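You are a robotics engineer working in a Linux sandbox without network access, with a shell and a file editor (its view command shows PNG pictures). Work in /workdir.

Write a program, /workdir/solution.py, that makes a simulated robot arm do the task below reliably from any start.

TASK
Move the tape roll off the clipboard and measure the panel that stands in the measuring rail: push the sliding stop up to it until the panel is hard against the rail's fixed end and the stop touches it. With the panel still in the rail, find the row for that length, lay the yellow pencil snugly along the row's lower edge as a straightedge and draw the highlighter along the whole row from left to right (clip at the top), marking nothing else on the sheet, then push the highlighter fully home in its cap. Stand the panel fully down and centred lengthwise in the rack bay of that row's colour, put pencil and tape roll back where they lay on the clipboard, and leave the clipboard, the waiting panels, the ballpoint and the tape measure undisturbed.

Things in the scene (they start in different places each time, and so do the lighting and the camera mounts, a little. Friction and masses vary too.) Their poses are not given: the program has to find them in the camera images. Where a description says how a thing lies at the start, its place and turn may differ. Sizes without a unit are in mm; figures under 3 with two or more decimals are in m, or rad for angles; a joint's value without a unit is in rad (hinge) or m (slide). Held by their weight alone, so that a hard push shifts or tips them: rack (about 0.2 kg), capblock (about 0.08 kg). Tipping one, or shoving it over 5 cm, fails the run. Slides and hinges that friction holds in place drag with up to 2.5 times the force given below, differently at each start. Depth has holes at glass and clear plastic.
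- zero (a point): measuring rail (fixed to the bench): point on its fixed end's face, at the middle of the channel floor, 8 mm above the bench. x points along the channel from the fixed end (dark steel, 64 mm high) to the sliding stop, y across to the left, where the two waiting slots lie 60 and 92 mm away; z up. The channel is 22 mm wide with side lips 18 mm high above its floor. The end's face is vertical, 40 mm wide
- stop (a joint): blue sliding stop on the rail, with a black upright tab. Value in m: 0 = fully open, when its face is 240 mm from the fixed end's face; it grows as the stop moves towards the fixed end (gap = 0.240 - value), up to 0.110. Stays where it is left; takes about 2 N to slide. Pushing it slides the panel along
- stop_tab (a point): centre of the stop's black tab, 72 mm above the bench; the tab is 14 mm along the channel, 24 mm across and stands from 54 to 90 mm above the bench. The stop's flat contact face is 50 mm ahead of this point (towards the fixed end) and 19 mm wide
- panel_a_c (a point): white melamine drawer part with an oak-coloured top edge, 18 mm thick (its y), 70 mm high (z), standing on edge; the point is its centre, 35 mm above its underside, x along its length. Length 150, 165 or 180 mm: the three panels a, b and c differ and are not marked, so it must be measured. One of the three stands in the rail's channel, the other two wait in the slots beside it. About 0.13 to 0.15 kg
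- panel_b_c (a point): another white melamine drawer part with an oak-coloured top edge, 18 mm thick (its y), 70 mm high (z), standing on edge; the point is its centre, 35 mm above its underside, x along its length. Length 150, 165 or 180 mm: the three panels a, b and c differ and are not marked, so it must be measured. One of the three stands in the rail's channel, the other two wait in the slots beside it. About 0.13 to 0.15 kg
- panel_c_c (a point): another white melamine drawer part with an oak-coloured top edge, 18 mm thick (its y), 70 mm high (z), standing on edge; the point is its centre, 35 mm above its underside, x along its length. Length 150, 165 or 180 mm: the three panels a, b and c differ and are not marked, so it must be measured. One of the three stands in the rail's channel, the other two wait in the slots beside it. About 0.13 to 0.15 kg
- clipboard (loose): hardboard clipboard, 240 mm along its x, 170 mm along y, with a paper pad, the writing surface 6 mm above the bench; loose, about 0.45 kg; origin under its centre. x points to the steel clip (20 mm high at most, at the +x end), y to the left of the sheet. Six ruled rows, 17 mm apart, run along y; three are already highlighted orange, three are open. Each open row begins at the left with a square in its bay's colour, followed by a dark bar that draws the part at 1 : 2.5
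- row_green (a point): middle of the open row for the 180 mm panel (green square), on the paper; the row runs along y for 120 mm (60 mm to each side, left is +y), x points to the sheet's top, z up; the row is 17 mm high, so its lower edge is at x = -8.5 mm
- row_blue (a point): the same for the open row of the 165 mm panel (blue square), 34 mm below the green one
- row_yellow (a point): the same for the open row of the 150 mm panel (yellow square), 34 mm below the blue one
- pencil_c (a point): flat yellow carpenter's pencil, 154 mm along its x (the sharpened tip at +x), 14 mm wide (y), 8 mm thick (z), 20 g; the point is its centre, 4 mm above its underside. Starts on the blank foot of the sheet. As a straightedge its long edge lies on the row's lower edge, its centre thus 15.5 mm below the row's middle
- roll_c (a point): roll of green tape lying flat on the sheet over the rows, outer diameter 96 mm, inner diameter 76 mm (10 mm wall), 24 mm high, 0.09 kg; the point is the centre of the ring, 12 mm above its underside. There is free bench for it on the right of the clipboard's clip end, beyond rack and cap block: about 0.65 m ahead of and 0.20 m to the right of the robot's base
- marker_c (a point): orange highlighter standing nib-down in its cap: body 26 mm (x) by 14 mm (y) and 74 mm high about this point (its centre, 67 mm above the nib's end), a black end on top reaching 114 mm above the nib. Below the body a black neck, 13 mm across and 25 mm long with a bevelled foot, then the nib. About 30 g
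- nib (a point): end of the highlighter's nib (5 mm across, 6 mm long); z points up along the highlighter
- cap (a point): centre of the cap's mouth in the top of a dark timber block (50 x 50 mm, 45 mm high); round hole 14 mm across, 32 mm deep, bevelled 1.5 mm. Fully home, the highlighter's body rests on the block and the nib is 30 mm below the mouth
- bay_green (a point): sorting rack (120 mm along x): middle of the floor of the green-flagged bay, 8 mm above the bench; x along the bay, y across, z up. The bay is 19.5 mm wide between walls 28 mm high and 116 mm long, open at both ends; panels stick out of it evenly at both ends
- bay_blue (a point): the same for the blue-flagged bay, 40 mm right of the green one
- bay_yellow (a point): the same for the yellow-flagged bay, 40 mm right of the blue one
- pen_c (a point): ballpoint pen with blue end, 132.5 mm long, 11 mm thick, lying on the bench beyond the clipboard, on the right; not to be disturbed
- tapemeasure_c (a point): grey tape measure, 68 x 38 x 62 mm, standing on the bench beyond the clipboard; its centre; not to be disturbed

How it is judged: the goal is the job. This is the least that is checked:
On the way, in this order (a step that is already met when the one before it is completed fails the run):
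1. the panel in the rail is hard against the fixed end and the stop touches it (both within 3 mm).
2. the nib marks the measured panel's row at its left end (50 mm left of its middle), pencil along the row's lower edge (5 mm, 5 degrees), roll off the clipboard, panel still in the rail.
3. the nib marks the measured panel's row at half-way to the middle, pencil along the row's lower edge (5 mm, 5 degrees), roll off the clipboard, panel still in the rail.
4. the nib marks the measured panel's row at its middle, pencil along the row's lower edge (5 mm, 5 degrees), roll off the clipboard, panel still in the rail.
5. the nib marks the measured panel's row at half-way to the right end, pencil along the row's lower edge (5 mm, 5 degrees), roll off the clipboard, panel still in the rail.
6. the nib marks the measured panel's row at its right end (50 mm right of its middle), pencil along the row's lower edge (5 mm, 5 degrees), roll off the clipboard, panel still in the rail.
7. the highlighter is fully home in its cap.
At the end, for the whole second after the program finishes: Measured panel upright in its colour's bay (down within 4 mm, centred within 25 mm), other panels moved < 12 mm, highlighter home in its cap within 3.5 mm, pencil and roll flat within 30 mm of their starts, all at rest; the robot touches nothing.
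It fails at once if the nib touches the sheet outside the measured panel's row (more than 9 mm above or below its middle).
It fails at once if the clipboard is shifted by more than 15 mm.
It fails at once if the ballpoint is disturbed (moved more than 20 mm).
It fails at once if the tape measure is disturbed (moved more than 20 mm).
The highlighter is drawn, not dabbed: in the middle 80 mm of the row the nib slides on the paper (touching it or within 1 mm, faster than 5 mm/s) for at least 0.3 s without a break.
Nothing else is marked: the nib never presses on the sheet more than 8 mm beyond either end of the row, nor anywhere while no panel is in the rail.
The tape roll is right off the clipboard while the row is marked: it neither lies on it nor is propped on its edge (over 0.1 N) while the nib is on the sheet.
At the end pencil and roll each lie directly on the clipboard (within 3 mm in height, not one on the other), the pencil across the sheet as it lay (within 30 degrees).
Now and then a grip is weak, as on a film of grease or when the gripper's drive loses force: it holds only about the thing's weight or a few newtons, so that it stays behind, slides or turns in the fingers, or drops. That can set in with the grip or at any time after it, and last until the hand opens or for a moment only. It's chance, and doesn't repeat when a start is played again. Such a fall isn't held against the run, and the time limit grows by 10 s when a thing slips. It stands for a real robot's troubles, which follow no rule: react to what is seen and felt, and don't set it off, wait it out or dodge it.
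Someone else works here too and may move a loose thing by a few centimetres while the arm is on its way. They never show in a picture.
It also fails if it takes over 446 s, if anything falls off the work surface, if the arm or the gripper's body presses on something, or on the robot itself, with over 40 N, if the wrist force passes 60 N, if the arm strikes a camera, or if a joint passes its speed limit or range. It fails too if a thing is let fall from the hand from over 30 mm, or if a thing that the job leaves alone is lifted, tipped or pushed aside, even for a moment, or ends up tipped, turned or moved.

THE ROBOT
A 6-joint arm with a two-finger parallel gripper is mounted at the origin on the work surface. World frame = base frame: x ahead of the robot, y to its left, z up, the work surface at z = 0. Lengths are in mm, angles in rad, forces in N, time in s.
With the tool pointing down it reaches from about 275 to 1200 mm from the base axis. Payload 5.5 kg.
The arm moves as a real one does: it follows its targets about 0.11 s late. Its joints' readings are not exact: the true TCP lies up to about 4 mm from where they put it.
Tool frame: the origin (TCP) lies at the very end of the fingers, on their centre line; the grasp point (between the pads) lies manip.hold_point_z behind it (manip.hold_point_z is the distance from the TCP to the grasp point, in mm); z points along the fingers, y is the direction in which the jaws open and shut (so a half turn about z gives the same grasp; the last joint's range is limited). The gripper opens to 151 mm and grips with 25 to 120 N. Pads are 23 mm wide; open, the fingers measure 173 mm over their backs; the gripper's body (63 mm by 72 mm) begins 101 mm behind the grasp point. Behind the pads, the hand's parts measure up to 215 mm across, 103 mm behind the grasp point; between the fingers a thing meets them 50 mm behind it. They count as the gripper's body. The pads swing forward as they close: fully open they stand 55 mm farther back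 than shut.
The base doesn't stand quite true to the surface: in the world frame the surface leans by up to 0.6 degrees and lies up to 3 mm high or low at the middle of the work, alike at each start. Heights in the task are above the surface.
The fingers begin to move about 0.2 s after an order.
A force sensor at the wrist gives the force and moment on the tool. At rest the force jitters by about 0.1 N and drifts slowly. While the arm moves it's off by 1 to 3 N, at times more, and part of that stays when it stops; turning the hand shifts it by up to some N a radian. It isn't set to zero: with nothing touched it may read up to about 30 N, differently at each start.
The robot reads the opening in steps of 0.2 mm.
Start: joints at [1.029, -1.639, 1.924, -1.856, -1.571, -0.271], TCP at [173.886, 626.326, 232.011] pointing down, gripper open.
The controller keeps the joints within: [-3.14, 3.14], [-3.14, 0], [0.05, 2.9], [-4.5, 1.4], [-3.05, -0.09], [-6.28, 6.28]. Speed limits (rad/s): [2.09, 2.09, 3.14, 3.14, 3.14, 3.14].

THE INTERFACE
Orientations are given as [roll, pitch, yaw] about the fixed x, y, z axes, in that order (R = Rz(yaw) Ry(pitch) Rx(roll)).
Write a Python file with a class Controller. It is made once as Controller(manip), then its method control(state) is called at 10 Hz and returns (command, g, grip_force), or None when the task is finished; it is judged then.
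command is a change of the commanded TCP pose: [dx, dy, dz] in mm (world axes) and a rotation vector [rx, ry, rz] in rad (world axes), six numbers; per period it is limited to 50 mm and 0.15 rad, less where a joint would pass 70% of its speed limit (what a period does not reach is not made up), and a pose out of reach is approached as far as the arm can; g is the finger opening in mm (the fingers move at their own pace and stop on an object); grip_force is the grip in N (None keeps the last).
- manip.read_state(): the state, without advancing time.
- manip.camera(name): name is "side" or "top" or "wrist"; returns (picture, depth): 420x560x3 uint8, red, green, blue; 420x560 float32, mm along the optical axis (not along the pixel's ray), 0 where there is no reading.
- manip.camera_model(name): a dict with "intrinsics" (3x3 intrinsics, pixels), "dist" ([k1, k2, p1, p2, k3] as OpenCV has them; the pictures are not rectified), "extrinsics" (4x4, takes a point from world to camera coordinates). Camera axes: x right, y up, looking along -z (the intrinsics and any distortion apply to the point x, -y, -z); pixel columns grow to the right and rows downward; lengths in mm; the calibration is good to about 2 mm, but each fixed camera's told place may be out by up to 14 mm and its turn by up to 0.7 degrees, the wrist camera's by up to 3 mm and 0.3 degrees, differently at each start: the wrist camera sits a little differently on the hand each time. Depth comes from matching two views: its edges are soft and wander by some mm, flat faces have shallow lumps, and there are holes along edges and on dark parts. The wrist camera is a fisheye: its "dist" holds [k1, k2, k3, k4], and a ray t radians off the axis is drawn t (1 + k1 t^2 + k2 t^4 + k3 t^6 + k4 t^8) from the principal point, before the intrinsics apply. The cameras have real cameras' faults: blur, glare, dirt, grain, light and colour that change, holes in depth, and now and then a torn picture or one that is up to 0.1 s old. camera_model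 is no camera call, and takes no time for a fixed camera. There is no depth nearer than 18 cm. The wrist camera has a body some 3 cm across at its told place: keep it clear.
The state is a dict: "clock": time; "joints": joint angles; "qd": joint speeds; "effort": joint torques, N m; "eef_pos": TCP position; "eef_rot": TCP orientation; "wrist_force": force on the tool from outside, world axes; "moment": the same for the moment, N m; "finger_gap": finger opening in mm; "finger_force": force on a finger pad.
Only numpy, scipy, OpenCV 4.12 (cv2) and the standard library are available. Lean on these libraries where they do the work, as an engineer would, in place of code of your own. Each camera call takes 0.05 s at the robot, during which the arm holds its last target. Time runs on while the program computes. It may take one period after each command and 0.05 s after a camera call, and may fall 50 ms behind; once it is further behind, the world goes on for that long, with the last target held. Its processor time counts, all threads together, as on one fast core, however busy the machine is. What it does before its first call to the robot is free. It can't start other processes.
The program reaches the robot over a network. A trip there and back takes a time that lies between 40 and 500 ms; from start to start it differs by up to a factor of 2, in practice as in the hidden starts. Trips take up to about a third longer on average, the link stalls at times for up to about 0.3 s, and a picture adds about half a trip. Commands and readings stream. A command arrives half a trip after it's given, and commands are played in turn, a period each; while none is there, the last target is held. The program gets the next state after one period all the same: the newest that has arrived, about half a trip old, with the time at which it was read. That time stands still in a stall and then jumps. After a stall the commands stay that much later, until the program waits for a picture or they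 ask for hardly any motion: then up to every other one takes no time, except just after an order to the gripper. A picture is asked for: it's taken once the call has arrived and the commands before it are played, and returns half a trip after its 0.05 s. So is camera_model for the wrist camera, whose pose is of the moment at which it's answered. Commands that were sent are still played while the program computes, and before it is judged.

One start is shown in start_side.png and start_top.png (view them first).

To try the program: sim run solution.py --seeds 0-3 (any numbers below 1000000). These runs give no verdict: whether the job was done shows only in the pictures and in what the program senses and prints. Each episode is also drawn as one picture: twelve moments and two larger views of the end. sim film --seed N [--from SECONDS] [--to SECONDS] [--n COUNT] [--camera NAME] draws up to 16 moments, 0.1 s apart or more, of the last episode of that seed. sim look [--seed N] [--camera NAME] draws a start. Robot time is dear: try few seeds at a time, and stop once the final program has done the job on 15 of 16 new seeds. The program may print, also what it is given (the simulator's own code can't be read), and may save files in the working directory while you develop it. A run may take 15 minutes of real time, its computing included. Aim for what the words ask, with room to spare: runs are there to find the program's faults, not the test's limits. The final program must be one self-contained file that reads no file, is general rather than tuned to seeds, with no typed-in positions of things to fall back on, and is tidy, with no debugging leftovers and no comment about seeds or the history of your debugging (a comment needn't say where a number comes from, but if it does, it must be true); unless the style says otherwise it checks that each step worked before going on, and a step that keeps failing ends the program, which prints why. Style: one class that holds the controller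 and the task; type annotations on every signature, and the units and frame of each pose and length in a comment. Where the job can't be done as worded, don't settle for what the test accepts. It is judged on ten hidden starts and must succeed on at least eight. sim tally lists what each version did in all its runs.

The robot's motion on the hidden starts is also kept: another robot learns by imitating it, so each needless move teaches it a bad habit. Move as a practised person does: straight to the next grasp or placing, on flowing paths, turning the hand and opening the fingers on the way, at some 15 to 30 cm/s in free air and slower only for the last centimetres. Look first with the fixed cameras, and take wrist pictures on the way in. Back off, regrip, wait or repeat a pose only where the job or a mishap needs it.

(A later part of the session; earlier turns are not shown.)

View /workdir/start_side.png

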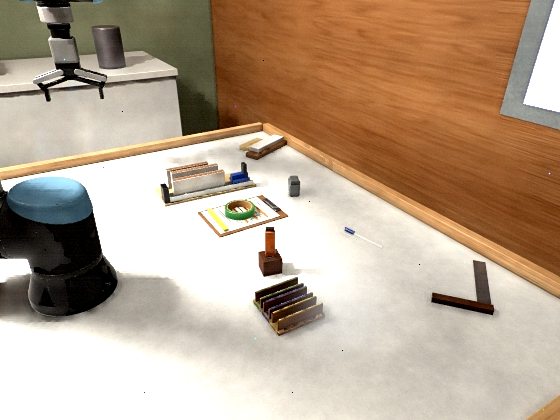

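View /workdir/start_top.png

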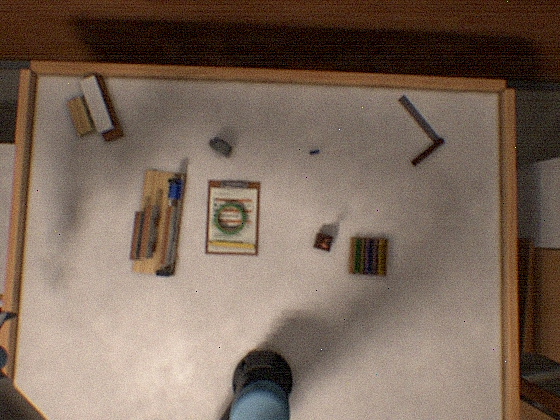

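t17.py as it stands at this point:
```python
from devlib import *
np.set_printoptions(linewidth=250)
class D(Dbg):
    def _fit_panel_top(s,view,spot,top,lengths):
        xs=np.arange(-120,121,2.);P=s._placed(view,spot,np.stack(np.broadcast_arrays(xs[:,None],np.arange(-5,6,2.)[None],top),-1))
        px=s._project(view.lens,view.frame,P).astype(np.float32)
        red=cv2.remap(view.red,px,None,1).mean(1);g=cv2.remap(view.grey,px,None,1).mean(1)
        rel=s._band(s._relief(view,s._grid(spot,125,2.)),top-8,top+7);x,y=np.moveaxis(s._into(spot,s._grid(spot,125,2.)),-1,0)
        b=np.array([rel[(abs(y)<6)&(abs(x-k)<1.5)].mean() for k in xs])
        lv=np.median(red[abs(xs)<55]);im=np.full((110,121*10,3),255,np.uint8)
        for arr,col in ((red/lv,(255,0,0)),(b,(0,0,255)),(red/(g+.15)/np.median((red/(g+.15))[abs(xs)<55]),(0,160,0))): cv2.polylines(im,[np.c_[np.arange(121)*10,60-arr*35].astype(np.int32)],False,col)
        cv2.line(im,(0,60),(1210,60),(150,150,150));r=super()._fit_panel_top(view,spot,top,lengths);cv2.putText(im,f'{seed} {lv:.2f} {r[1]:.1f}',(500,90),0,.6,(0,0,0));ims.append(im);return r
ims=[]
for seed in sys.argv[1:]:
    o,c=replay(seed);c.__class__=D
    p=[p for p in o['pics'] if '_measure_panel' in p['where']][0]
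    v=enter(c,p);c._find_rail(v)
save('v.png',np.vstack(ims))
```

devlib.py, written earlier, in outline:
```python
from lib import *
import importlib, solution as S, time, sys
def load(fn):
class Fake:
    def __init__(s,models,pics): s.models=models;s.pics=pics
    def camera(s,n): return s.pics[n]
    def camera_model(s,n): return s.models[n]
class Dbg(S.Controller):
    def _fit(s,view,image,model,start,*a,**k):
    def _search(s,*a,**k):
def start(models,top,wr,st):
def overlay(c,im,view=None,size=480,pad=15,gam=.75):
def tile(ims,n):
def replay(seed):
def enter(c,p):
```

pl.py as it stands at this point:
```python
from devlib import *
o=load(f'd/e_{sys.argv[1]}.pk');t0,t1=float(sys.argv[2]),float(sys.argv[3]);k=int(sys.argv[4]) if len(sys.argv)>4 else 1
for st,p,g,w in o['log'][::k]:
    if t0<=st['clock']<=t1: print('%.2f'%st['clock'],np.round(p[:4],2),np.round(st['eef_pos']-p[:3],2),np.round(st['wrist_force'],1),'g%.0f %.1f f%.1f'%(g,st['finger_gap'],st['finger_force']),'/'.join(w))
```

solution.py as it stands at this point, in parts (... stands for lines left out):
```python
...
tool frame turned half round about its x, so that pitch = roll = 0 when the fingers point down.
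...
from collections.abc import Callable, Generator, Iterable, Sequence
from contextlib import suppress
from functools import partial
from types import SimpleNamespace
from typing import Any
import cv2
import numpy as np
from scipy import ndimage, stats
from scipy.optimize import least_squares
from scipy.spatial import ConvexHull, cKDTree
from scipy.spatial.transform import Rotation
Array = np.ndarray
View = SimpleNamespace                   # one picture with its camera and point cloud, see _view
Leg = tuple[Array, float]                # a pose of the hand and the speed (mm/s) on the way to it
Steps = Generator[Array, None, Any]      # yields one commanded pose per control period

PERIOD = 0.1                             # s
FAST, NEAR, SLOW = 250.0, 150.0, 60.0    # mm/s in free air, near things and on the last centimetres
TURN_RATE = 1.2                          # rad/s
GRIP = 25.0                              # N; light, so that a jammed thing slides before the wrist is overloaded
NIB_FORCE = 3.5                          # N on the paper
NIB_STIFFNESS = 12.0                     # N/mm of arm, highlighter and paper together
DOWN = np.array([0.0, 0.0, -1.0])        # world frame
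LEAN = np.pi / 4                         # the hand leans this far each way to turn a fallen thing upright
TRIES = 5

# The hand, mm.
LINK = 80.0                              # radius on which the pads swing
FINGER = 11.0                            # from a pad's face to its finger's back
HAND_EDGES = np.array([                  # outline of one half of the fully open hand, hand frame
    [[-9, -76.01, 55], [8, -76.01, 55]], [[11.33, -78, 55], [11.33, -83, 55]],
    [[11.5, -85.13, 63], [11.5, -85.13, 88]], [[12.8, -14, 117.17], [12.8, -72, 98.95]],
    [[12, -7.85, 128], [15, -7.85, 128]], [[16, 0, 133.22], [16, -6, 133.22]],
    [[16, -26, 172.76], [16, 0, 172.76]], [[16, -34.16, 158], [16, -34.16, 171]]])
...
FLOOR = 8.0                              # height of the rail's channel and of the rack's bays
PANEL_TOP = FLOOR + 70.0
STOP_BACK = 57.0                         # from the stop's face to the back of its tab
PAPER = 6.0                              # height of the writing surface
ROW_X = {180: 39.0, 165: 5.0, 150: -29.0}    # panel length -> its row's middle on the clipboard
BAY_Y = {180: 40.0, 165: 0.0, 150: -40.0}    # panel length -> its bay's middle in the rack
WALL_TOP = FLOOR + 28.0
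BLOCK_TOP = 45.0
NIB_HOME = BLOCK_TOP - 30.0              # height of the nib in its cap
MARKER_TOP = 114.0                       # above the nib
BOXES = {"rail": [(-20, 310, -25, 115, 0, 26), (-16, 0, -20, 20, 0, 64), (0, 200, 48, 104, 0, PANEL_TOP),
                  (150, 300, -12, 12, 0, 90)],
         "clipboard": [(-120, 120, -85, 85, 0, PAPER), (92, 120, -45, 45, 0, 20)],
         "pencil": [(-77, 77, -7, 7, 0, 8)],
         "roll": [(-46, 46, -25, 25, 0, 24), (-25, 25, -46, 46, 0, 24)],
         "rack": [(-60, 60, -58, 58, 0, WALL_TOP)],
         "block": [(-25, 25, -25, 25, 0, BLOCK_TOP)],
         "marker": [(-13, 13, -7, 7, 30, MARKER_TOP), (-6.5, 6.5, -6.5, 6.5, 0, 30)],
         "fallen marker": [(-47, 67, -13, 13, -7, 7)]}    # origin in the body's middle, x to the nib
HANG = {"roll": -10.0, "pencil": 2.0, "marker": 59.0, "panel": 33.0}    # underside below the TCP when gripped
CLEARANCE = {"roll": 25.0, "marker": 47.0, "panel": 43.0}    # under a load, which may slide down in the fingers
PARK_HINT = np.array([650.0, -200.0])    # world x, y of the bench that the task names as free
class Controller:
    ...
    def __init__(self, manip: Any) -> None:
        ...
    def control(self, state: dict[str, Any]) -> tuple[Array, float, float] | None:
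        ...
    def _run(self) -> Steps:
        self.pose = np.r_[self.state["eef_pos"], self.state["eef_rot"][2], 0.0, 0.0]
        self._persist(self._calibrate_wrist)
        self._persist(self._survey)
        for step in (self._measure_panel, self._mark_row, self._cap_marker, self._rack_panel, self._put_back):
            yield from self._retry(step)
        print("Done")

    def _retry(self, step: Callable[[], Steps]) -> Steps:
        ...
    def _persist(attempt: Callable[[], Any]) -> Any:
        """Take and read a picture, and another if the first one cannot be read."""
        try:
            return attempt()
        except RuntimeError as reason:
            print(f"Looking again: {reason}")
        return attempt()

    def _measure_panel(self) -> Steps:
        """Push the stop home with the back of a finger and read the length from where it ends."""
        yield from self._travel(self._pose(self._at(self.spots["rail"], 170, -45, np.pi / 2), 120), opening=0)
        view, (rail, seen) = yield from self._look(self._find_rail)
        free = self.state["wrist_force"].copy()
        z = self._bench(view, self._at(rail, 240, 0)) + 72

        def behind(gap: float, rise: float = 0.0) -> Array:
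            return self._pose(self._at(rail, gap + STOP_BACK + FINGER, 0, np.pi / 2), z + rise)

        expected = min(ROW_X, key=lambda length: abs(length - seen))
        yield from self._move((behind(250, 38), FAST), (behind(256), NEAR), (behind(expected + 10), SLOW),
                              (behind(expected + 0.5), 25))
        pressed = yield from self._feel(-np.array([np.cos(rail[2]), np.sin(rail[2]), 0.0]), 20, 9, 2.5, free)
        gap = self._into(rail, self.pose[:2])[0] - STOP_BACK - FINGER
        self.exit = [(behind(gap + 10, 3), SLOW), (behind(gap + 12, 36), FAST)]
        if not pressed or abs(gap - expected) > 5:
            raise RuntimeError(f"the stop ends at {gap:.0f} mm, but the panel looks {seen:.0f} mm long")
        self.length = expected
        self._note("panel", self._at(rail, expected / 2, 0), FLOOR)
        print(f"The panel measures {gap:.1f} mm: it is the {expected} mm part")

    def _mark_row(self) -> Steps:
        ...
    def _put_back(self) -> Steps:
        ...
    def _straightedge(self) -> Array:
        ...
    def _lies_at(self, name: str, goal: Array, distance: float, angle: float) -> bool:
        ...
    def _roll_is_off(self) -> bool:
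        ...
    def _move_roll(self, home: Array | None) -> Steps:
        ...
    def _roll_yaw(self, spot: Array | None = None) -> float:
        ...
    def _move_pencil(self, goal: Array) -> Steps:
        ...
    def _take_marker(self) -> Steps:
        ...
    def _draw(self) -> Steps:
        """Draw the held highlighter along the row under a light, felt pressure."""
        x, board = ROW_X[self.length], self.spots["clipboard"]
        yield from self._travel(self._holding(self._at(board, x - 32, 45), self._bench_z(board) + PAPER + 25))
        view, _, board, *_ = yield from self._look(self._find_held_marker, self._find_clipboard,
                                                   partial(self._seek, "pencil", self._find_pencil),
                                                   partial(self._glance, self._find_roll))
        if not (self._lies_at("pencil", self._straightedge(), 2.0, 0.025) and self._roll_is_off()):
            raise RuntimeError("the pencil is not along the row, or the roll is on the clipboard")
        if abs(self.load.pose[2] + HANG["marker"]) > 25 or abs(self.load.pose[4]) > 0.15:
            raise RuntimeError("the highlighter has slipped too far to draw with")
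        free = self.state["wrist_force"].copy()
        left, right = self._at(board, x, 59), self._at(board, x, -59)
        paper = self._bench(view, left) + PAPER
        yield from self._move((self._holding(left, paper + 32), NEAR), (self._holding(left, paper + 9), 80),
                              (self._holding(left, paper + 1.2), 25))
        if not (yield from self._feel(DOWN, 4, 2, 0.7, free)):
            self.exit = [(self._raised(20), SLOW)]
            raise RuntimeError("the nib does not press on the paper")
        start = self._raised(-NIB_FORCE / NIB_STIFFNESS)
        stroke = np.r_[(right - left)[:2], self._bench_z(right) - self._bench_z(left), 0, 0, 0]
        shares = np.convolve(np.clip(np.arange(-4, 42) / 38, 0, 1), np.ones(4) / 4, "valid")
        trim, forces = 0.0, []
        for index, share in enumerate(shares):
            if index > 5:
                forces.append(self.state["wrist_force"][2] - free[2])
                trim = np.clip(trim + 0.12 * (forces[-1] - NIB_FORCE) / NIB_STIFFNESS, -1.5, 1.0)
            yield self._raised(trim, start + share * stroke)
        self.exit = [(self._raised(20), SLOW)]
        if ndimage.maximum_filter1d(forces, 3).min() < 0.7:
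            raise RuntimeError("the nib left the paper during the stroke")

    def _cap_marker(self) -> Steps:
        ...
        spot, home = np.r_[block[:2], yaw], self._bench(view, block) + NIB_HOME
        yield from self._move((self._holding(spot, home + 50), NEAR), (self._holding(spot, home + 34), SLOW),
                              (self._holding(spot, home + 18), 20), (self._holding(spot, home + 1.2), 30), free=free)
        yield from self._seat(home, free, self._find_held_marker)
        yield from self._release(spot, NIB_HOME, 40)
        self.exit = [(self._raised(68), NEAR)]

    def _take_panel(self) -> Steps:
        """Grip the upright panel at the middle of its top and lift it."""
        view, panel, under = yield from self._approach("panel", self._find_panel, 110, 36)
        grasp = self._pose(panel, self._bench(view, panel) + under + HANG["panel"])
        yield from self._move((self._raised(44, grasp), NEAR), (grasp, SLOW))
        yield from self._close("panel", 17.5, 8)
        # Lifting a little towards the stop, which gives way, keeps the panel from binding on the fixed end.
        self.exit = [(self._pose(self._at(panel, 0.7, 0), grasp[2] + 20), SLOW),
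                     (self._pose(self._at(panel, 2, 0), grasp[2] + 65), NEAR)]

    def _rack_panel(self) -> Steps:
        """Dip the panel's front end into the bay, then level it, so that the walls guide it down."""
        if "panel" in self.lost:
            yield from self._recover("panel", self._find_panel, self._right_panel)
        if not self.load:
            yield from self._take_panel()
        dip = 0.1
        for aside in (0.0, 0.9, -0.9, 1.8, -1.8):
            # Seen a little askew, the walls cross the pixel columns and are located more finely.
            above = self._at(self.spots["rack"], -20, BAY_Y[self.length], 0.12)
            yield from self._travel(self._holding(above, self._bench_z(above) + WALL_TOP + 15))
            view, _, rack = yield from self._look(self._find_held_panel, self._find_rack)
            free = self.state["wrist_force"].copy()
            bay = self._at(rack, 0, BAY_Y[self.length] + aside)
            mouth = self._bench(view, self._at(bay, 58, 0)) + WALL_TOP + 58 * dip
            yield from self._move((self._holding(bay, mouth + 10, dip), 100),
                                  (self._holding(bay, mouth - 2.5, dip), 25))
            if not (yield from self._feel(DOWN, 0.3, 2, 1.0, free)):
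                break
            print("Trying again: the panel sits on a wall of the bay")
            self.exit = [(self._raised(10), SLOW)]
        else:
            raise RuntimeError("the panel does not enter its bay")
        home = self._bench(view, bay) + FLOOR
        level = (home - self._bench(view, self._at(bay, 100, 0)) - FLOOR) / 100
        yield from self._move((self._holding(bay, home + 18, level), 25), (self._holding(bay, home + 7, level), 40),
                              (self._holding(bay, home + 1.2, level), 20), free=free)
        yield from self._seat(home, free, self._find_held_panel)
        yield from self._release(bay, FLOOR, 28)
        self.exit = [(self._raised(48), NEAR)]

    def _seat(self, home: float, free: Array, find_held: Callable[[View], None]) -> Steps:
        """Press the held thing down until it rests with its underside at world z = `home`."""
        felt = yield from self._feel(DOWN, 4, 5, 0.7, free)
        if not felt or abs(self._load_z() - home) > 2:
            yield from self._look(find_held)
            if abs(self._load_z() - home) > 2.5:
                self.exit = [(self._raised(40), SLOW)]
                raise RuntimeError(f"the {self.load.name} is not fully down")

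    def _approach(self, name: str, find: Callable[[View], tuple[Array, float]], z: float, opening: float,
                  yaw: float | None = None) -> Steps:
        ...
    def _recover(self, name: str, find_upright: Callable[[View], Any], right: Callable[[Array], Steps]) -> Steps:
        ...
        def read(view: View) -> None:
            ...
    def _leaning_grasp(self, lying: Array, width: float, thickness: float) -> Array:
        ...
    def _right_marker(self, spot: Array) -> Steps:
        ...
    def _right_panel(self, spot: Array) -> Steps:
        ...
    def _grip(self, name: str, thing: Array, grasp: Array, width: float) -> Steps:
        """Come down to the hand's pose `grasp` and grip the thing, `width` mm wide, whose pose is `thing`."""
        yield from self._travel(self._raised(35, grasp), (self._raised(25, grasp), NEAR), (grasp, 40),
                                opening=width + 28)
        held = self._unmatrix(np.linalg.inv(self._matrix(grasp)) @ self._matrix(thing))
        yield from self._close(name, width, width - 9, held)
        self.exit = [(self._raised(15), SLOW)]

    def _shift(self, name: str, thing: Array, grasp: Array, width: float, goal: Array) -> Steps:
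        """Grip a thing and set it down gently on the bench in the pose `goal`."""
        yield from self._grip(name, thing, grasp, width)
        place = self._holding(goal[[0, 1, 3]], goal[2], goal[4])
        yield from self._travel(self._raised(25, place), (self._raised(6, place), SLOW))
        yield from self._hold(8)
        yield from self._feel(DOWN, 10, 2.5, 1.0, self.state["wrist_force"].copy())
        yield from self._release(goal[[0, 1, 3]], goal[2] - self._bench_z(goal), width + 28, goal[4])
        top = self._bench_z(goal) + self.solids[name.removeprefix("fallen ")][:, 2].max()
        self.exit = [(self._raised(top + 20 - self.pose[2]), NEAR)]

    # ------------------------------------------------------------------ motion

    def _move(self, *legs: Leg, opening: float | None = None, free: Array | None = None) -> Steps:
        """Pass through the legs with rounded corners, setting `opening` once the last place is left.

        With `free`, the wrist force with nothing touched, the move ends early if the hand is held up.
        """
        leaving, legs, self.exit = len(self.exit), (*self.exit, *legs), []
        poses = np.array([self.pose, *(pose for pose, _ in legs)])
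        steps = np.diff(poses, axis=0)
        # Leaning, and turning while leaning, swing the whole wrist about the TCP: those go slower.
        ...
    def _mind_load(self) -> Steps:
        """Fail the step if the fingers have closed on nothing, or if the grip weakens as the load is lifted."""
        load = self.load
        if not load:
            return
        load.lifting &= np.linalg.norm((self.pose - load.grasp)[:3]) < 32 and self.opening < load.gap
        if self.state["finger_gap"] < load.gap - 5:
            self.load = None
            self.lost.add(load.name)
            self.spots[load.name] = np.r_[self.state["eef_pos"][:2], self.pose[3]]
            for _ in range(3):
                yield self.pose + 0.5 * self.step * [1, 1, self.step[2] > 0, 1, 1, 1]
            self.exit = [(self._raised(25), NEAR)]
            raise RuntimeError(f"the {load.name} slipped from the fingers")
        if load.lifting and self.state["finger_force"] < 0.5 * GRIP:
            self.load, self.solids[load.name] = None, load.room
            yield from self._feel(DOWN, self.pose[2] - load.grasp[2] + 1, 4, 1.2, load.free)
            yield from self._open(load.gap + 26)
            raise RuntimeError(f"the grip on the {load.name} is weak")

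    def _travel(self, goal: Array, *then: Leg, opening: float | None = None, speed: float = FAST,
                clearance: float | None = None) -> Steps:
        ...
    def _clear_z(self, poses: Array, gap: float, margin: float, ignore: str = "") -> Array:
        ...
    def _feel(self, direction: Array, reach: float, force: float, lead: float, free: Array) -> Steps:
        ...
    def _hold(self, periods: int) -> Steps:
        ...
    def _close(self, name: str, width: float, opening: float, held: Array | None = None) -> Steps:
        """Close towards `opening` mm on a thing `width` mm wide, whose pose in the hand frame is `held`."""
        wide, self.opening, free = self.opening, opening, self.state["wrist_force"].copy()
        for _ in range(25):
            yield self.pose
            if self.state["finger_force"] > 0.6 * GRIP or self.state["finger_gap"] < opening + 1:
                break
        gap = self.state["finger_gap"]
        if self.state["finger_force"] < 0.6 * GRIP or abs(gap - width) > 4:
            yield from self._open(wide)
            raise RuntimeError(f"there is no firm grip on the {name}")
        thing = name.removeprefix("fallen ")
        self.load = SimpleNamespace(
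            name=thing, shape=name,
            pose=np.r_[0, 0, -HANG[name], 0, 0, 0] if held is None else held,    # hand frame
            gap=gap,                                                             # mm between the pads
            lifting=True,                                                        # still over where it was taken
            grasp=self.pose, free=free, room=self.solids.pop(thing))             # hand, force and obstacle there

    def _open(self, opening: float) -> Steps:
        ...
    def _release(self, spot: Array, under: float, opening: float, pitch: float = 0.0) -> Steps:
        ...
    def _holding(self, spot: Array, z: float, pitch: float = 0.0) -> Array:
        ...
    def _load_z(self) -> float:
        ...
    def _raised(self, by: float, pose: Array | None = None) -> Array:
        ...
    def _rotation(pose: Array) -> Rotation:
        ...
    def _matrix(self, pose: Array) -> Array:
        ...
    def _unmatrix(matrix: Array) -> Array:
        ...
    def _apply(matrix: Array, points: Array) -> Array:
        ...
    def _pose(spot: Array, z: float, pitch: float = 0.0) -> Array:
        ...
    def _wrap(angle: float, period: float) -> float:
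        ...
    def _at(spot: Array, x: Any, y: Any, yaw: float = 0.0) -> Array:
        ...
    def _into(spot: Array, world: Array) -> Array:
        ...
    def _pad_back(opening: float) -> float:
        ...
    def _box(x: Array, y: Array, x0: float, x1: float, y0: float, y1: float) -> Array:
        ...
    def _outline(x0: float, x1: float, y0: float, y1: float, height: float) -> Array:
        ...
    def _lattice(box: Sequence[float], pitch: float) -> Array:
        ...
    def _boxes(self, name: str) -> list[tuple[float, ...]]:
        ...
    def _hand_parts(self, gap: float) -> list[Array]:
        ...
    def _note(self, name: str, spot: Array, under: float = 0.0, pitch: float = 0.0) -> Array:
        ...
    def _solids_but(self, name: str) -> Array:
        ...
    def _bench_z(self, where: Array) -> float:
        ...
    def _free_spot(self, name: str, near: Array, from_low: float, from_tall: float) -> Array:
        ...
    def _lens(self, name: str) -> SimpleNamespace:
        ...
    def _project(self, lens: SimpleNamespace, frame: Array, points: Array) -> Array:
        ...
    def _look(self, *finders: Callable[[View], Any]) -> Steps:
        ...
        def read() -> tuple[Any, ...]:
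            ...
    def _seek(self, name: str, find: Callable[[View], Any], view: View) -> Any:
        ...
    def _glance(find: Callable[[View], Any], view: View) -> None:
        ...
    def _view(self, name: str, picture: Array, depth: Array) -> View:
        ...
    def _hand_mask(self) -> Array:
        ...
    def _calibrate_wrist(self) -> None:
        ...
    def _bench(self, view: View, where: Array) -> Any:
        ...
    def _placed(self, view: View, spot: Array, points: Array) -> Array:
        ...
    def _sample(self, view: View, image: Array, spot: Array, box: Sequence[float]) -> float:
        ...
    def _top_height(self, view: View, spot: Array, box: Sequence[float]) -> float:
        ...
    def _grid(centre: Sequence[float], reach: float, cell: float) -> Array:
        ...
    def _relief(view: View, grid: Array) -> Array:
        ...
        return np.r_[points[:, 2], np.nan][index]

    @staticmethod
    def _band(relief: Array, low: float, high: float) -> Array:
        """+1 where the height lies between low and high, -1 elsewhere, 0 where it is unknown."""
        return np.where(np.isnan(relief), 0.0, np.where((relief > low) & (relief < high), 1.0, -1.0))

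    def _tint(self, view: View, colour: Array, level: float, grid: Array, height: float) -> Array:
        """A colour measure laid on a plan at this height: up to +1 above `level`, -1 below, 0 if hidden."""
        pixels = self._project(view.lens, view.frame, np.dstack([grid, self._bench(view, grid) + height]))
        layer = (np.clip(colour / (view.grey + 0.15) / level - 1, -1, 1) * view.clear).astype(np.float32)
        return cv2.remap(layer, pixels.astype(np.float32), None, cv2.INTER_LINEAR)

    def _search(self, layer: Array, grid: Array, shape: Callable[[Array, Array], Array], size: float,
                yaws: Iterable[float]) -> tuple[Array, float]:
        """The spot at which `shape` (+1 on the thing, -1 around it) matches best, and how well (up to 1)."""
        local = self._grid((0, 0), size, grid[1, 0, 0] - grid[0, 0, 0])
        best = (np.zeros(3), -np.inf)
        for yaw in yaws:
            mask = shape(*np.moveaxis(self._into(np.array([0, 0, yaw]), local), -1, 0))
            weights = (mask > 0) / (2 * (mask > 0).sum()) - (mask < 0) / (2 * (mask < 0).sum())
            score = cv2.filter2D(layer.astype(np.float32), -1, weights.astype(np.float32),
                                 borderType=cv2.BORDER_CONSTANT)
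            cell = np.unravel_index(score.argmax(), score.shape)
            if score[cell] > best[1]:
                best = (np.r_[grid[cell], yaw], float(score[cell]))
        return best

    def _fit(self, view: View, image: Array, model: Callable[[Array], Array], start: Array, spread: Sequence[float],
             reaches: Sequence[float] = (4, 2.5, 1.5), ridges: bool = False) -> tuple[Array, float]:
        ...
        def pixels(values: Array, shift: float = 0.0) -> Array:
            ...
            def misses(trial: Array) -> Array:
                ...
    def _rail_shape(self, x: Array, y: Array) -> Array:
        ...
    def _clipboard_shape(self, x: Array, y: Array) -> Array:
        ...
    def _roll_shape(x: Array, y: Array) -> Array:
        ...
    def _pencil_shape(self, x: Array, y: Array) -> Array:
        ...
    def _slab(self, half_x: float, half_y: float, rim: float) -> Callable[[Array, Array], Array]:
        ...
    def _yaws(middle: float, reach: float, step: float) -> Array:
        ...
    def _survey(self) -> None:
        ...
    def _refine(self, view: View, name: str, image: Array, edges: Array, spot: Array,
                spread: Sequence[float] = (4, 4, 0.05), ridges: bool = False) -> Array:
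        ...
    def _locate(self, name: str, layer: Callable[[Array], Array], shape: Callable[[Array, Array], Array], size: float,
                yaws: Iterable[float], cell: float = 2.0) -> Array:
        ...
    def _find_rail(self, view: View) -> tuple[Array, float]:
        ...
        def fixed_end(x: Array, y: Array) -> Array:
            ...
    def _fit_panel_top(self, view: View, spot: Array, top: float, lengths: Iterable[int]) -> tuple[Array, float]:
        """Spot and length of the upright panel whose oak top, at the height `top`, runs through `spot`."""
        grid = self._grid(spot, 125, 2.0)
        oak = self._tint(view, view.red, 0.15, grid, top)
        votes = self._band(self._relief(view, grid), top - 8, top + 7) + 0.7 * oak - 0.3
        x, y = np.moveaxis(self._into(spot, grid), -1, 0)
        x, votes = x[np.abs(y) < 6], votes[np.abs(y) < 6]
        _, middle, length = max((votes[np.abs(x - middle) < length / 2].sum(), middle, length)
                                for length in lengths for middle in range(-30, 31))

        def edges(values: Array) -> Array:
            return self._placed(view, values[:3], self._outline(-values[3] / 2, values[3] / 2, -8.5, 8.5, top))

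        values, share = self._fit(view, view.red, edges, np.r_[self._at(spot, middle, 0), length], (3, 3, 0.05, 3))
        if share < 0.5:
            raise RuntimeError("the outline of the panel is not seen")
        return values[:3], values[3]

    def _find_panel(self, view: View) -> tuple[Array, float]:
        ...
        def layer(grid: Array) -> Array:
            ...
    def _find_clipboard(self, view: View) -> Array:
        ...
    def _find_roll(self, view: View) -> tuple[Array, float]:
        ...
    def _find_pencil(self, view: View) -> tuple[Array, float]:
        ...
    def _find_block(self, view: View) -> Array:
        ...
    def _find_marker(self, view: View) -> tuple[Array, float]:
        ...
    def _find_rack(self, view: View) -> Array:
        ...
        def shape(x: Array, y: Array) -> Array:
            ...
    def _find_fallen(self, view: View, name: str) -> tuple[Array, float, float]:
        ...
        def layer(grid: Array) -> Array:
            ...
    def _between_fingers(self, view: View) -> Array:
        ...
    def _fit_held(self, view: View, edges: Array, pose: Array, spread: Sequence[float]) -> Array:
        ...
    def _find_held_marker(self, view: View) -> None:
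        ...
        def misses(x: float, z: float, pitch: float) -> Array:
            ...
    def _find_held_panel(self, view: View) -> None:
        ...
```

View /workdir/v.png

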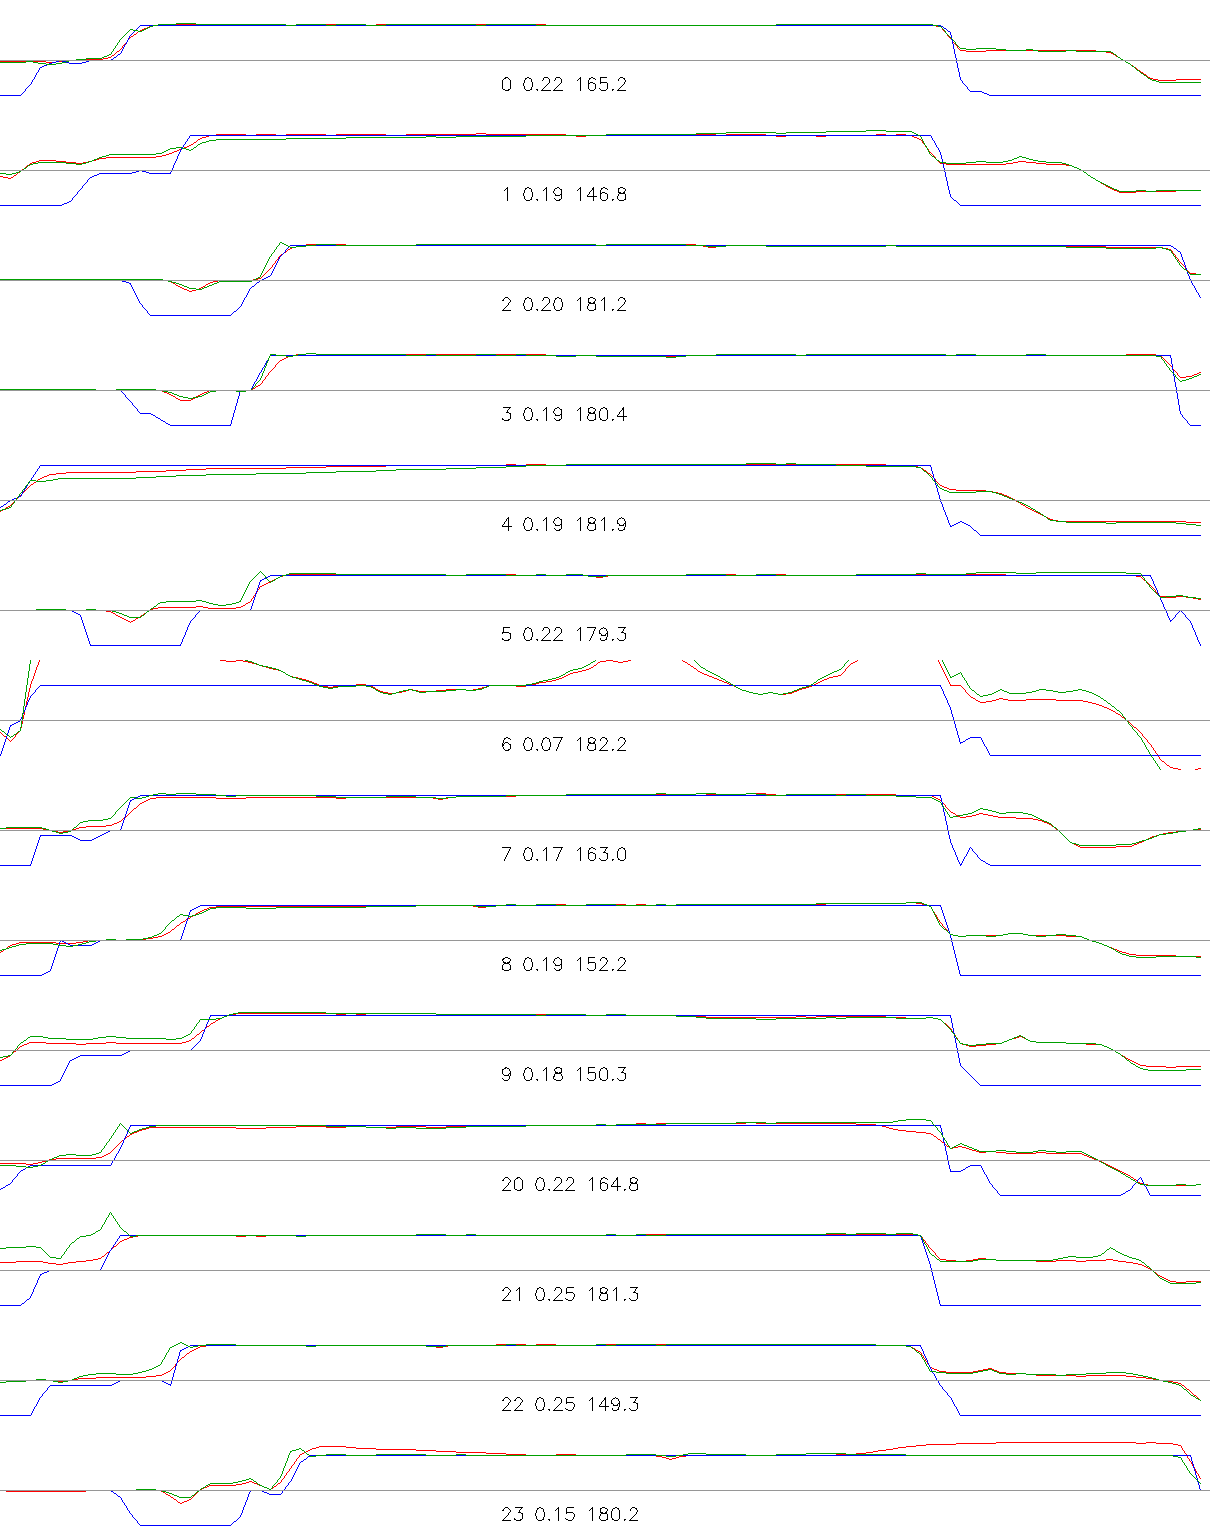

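```bash
cd /workdir && python3 - <<'E'
exec(open('ed.py').read())
between("        grid = self._grid(spot, 125, 2.0)","        x, y = np.moveaxis(self._into(spot, grid), -1, 0)\n        x, votes",
'''        grid = self._grid(spot, 135, 2.0)
        oak = view.red > 0.6 * self._sample(view, view.red, spot, (-60, 60, -4, 4, top, top))
        votes = self._band(self._relief(view, grid), top - 8, top + 7)
        votes = np.where(votes == 0, self._on_plan(view, oak - 0.5, grid, top), votes)
''')
rep("for middle in range(-30, 31))","for middle in range(-40, 41))")
between("    def _tint(","    def _search(",'''    def _on_plan(self, view: View, image: Array, grid: Array, height: float) -> Array:
        """An image laid on a plan at this height, 0 where it is hidden."""
        pixels = self._project(view.lens, view.frame, np.dstack([grid, self._bench(view, grid) + height]))
        return cv2.remap((image * view.clear).astype(np.float32), pixels.astype(np.float32), None, cv2.INTER_LINEAR)

    def _tint(self, view: View, colour: Array, level: float, grid: Array, height: float) -> Array:
        """A colour measure laid on a plan at this height: up to +1 above `level`, down to -1 below."""
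        return self._on_plan(view, np.clip(colour / (view.grey + 0.15) / level - 1, -1, 1), grid, height)

''')
rep("            if abs(self._load_z() - home) > 2.5:\n","            # Too high means not seated; a little too low, that it has slid up between weak fingers.\n            if not -8 < self._load_z() - home < 2.5:\n")
rep('''        if abs(self.load.pose[2] + HANG["marker"]) > 25 or abs(self.load.pose[4]) > 0.15:
            raise RuntimeError("the highlighter has slipped too far to draw with")
''','''        if abs(self.load.pose[2] + HANG["marker"]) > 25 or abs(self.load.pose[4]) > 0.15:
            raise RuntimeError("the highlighter has slipped too far to draw with")
        if self.state["finger_force"] < FIRM:
            raise RuntimeError("the grip on the highlighter is too weak to draw with")
''')
rep("NIB_FORCE = 3.5 ","FIRM = 0.6 * GRIP                        # N; a grip below this is weak\nNIB_FORCE = 3.5 ")
rep('"finger_force"] > 0.6 * GRIP','"finger_force"] > FIRM');rep('"finger_force"] < 0.6 * GRIP','"finger_force"] < FIRM');rep('"finger_force"] < 0.5 * GRIP','"finger_force"] < FIRM')
rep('''            free = self.state["wrist_force"].copy()
            bay = self._at(rack''','''            tips = self._apply(np.linalg.inv(self._matrix(self.load.pose)), np.array([[-12, 0, 0], [12, 0, 0]]))
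            if tips[:, 2].min() < WALL_TOP - FLOOR + 1.5:
                spot = np.r_[self._free_spot("panel", rack[:2], 110, 130)[:2], rack[2]]
                yield from self._set_down(self._pose(spot, self._bench_z(spot)))
                raise RuntimeError("the panel has slipped so that the fingers would meet the bay's walls")
            free = self.state["wrist_force"].copy()
            bay = self._at(rack''')
between("    def _shift(","    # ------------------------------------------------------------------ motion",'''    def _shift(self, name: str, thing: Array, grasp: Array, width: float, goal: Array) -> Steps:
        """Grip a thing as `_grip` does and set it down in the pose `goal`."""
        yield from self._grip(name, thing, grasp, width)
        yield from self._set_down(goal)

    def _set_down(self, goal: Array) -> Steps:
        """Set the held thing gently on the bench in the pose `goal`, and leave it straight upwards."""
        name, spot = self.load.name, goal[[0, 1, 3]]
        place = self._holding(spot, goal[2], goal[4])
        yield from self._travel(self._raised(25, place), (self._raised(6, place), SLOW))
        yield from self._hold(8)
        yield from self._feel(DOWN, 10, 2.5, 0.8, self.state["wrist_force"].copy())
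        yield from self._release(spot, goal[2] - self._bench_z(goal), self.load.gap + 28, goal[4])
        top = self._bench_z(goal) + self.solids[name][:, 2].max()
        self.exit = [(self._raised(top + 20 - self.pose[2]), NEAR)]

''')
done()
E
pyflakes solution.py; awk 'length>120{print NR": "$0}' solution.py; python3 t17.py 21 >/dev/null; python3 - <<'E'
from devlib import *
for seed in [0,1,2,3,4,5,6,7,8,9,20,21,22,23]:
    o,c=replay(seed);r=[]
    for p in o['pics']:
        if '_measure_panel' in p['where']: r.append(round(c._find_rail(enter(c,p))[1],1))
        if '_take_panel' in p['where']: r.append(np.round(c._find_panel(enter(c,p))[0]-p['spots']['panel'],2))
    print(seed,o['pics'][-1]['length'],r)
E
python3 pl.py 22 26 36 2 | cut -c1-150
```

```text
0 165 [np.float64(165.2), array([ 1.49,  0.26, -0.  ])]
1 150 [np.float64(146.8), array([ 1.02,  1.36, -0.  ])]
2 180 [np.float64(181.2), array([ 1.28, -0.49,  0.  ])]
3 180 [np.float64(180.4), array([ 3.12,  0.65, -0.  ])]
4 180 [np.float64(181.9), array([ 2.98, -0.26,  0.  ])]
5 180 [np.float64(179.3), array([ 2.21, -1.04, -0.  ]), array([ 0.41, -0.22, -0.  ])]
6 180 [np.float64(182.1), array([4.4 , 0.62, 0.  ]), array([ 0.26, -0.52, -0.  ])]
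7 165 [np.float64(163.0), array([ 1.57, -0.24,  0.  ]), array([0.68, 0.31, 0.  ])]
8 150 [np.float64(152.3), array([ 3.68,  0.12, -0.  ])]
9 150 [np.float64(150.3), array([2.49, 0.17, 0.  ])]
20 165 [np.float64(164.8), array([ 2.62, -0.85,  0.  ])]
21 165 [np.float64(163.8), np.float64(164.5), array([ 1.32, -0.92, -0.01])]
22 150 [np.float64(149.3), array([2.77, 0.46, 0.  ])]
23 180 [np.float64(180.2)]
26.14 [ 465.5  -188.31   74.84    0.17] [-0.06 -0.05 33.56] [-2.2 -3.9 -8.1] g40 39.9 f0.0 _retry/_mark_row/_take_marker/_move
26.34 [ 465.5  -188.31   74.27    0.17] [-0.03  0.05 14.47] [-1.7 -3.3 -9.3] g4 39.9 f0.0 _retry/_mark_row/_take_marker/_close
26.54 [ 465.5  -188.31   74.27    0.17] [-0.09  0.08  3.68] [-2.  -3.9 -8.9] g4 39.9 f0.0 _retry/_mark_row/_take_marker/_close
26.74 [ 465.5  -188.31   74.27    0.17] [-0.05  0.07  0.2 ] [-2.  -3.8 -8. ] g4 39.9 f0.0 _retry/_mark_row/_take_marker/_close
26.94 [ 465.5  -188.31   74.27    0.17] [ 0.05 -0.02  0.07] [-2.  -4.  -8.1] g4 27.0 f0.0 _retry/_mark_row/_take_marker/_close
27.14 [ 465.5  -188.31   78.27    0.17] [ 0.13 -0.09 -3.87] [-2.3 -4.  -6.5] g4 13.1 f24.7 _retry/_mark_row/_draw/_travel/_move
27.34 [ 465.5  -188.31   82.97    0.17] [ 0.   -0.01 -8.67] [-2.  -4.  -8.1] g4 13.9 f2.6 _retry/_mark_row/_draw/_travel/_move/_mind_load/_feel
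27.54 [ 465.5  -188.31   82.37    0.17] [-0.07  0.05 -6.99] [-2.1 -4.2 -8.8] g4 13.9 f1.8 _retry/_mark_row/_draw/_travel/_move/_mind_load/_feel
27.74 [ 465.5  -188.31   81.77    0.17] [ 0.07 -0.04  0.14] [-1.7 -4.1 -8.1] g4 12.9 f30.3 _retry/_mark_row/_draw/_travel/_move/_mind_load/_feel
27.94 [ 465.5  -188.31   81.56    0.17] [ 0.05 -0.01  1.2 ] [-1.9 -4.1 -8.7] g4 12.9 f30.3 _retry/_mark_row/_draw/_travel/_move/_mind_load/_feel
28.14 [ 465.5  -188.31   80.96    0.17] [-0.03  0.03  1.15] [-2.1 -4.2 -8.4] g4 12.9 f30.3 _retry/_mark_row/_draw/_travel/_move/_mind_load/_feel
28.34 [ 465.5  -188.31   80.51    0.17] [-0.03  0.01  1.2 ] [-2.2 -4.  -8.4] g4 12.9 f30.3 _retry/_mark_row/_draw/_travel/_move/_mind_load/_feel
28.54 [ 465.5  -188.31   80.1     0.17] [-0.01  0.03  1.2 ] [-2.4 -4.  -5.6] g4 12.9 f30.7 _retry/_mark_row/_draw/_travel/_move/_mind_load/_feel
28.74 [ 465.5  -188.31   81.26    0.17] [ 0.3  -0.26 -0.05] [-4.7 -2.2  2.2] g39 12.9 f32.0 _retry/_mark_row/_draw/_travel/_move/_mind_load/_open
28.94 [ 465.5  -188.31   81.26    0.17] [ 0.5  -0.44 -0.12] [-5.3 -1.5  6.8] g39 13.1 f32.6 _retry/_mark_row/_draw/_travel/_move/_mind_load/_open
29.14 [ 465.5  -188.31   81.26    0.17] [ 0.22 -0.16  0.04] [-1.9 -4.1 -7.8] g39 12.9 f30.4 _retry/_mark_row/_draw/_travel/_move/_mind_load/_open
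29.34 [ 465.5  -188.31   83.26    0.17] [-0.01 -0.   -2.  ] [-2.1 -4.  -8. ] g39 26.1 f0.0 _retry/_mark_row/_take_marker/_approach/_travel/_move
29.54 [ 465.5  -188.31  103.6     0.17] [  0.02  -0.01 -22.3 ] [-2.2 -4.2 -8.1] g40 39.2 f0.0 _retry/_mark_row/_take_marker/_approach/_travel/_move
29.74 [ 456.1  -189.95  137.28    0.17] [  9.32   1.7  -55.78] [-2.1 -3.8 -8.5] g40 39.2 f0.0 _retry/_mark_row/_take_marker/_approach/_travel/_move
29.94 [ 442.33 -192.35  149.58    0.17] [ 22.95   4.21 -59.81] [-2.3 -3.5 -9.8] g40 39.2 f0.0 _retry/_mark_row/_take_marker/_approach/_travel/_move
30.14 [ 440.87 -192.6   150.      0.17] [ 21.81   3.72 -31.56] [-1.3 -4.1 -8.2] g40 39.9 f0.0 _retry/_mark_row/_take_marker/_approach/_look/_hold
30.34 [ 440.87 -192.6   150.      0.17] [ 8.94  1.2  -5.71] [-2.3 -4.2 -6.3] g40 39.9 f0.0 _retry/_mark_row/_take_marker/_approach/_look/_hold
31.32 [ 449.78 -191.02  147.23    0.18] [-8.91 -1.6   2.79] [-2.  -3.8 -7.9] g40 39.9 f0.0 _retry/_mark_row/_take_marker/_move
31.52 [ 463.84 -188.52  131.13    0.19] [-22.94  -4.08  18.92] [-2.  -4.1 -7.9] g40 39.9 f0.0 _retry/_mark_row/_take_marker/_move
31.73 [ 465.55 -188.22  103.95    0.19] [-21.61  -3.87  45.28] [-2.4 -4.5 -7.8] g40 39.9 f0.0 _retry/_mark_row/_take_marker/_move
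31.93 [ 465.55 -188.22   85.67    0.19] [-8.85 -1.87 56.22] [-2.5 -4.7 -7.4] g40 39.9 f0.0 _retry/_mark_row/_take_marker/_move
32.12 [ 465.55 -188.22   76.46    0.19] [-0.56 -0.23 43.18] [-0.4 -3.6 -8.1] g40 39.9 f0.0 _retry/_mark_row/_take_marker/_move
32.33 [ 465.55 -188.22   74.32    0.19] [-0.    0.01 21.2 ] [-1.9 -4.1 -8.6] g40 39.9 f0.0 _retry/_mark_row/_take_marker/_move
32.52 [ 465.55 -188.22   74.32    0.19] [-0.09  0.09  7.05] [-2.  -3.6 -8.3] g4 39.9 f0.0 _retry/_mark_row/_take_marker/_close
32.73 [ 465.55 -188.22   74.32    0.19] [-0.13  0.11  0.83] [-2.5 -3.8 -8.1] g4 39.9 f0.0 _retry/_mark_row/_take_marker/_close
32.92 [ 465.55 -188.22   74.32    0.19] [0.   0.02 0.03] [-2.1 -3.8 -7.8] g4 39.9 f0.0 _retry/_mark_row/_take_marker/_close
33.12 [ 465.55 -188.22   75.32    0.19] [ 0.1  -0.07 -0.86] [-1.5 -4.1 -4.9] g4 13.1 f24.5 _retry/_mark_row/_draw/_travel/_move
33.33 [ 465.55 -188.22   83.32    0.19] [ 0.13 -0.1  -8.84] [-2.  -3.8 -6.4] g4 13.1 f24.7 _retry/_mark_row/_draw/_travel/_move
33.52 [ 465.55 -188.22   96.57    0.19] [  0.06  -0.07 -22.02] [-2.3 -4.3 -8.5] g4 13.1 f24.5 _retry/_mark_row/_draw/_travel/_move
33.73 [ 465.55 -188.22  119.57    0.19] [ -0.09   0.08 -41.45] [-1.8 -3.8 -8.7] g4 13.1 f24.5 _retry/_mark_row/_draw/_travel/_move
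33.92 [ 466.53 -184.92  146.75    0.19] [ -1.07  -3.22 -58.3 ] [-1.8 -4.5 -8. ] g4 13.1 f24.6 _retry/_mark_row/_draw/_travel/_move
34.12 [ 475.18 -155.93  154.16    0.18] [ -9.72 -32.23 -48.84] [-1.7 -3.2 -9.7] g4 13.1 f24.6 _retry/_mark_row/_draw/_travel/_move
34.33 [ 489.14 -109.14  147.71    0.16] [-23.37 -78.69 -16.07] [-2.2 -4.5 -9. ] g4 13.1 f24.6 _retry/_mark_row/_draw/_travel/_move
34.52 [503.29 -61.69 140.74   0.14] [ -33.35 -113.32   10.89] [-1.9 -4.7 -7.6] g4 13.1 f24.6 _retry/_mark_row/_draw/_travel/_move
34.73 [517.44 -14.25 133.77   0.12] [ -36.   -122.26   17.82] [-1.9 -4.6 -8.8] g4 13.1 f24.6 _retry/_mark_row/_draw/_travel/_move
34.92 [531.59  33.2  126.81   0.1 ] [ -36.23 -122.61   17.99] [-2.7 -4.3 -8.4] g4 13.1 f24.6 _retry/_mark_row/_draw/_travel/_move
35.12 [541.49  66.4  121.94   0.09] [ -31.99 -108.37   15.94] [-2.3 -4.3 -8.1] g4 13.1 f24.6 _retry/_mark_row/_draw/_travel/_move
35.33 [543.14  71.91 121.13   0.08] [-19.51 -66.49   9.8 ] [-0.6 -4.  -9. ] g4 13.1 f24.6 _retry/_mark_row/_draw/_travel/_move
35.52 [543.14  71.91 121.13   0.08] [ -6.69 -22.99   3.38] [-1.  -2.5 -9.1] g4 13.1 f24.6 _retry/_mark_row/_draw/_look/_hold
35.73 [545.    72.87 119.76   0.08] [-2.63 -3.2   1.69] [-1.4 -2.8 -8.4] g4 13.1 f24.6 _retry/_mark_row/_draw/_move
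```

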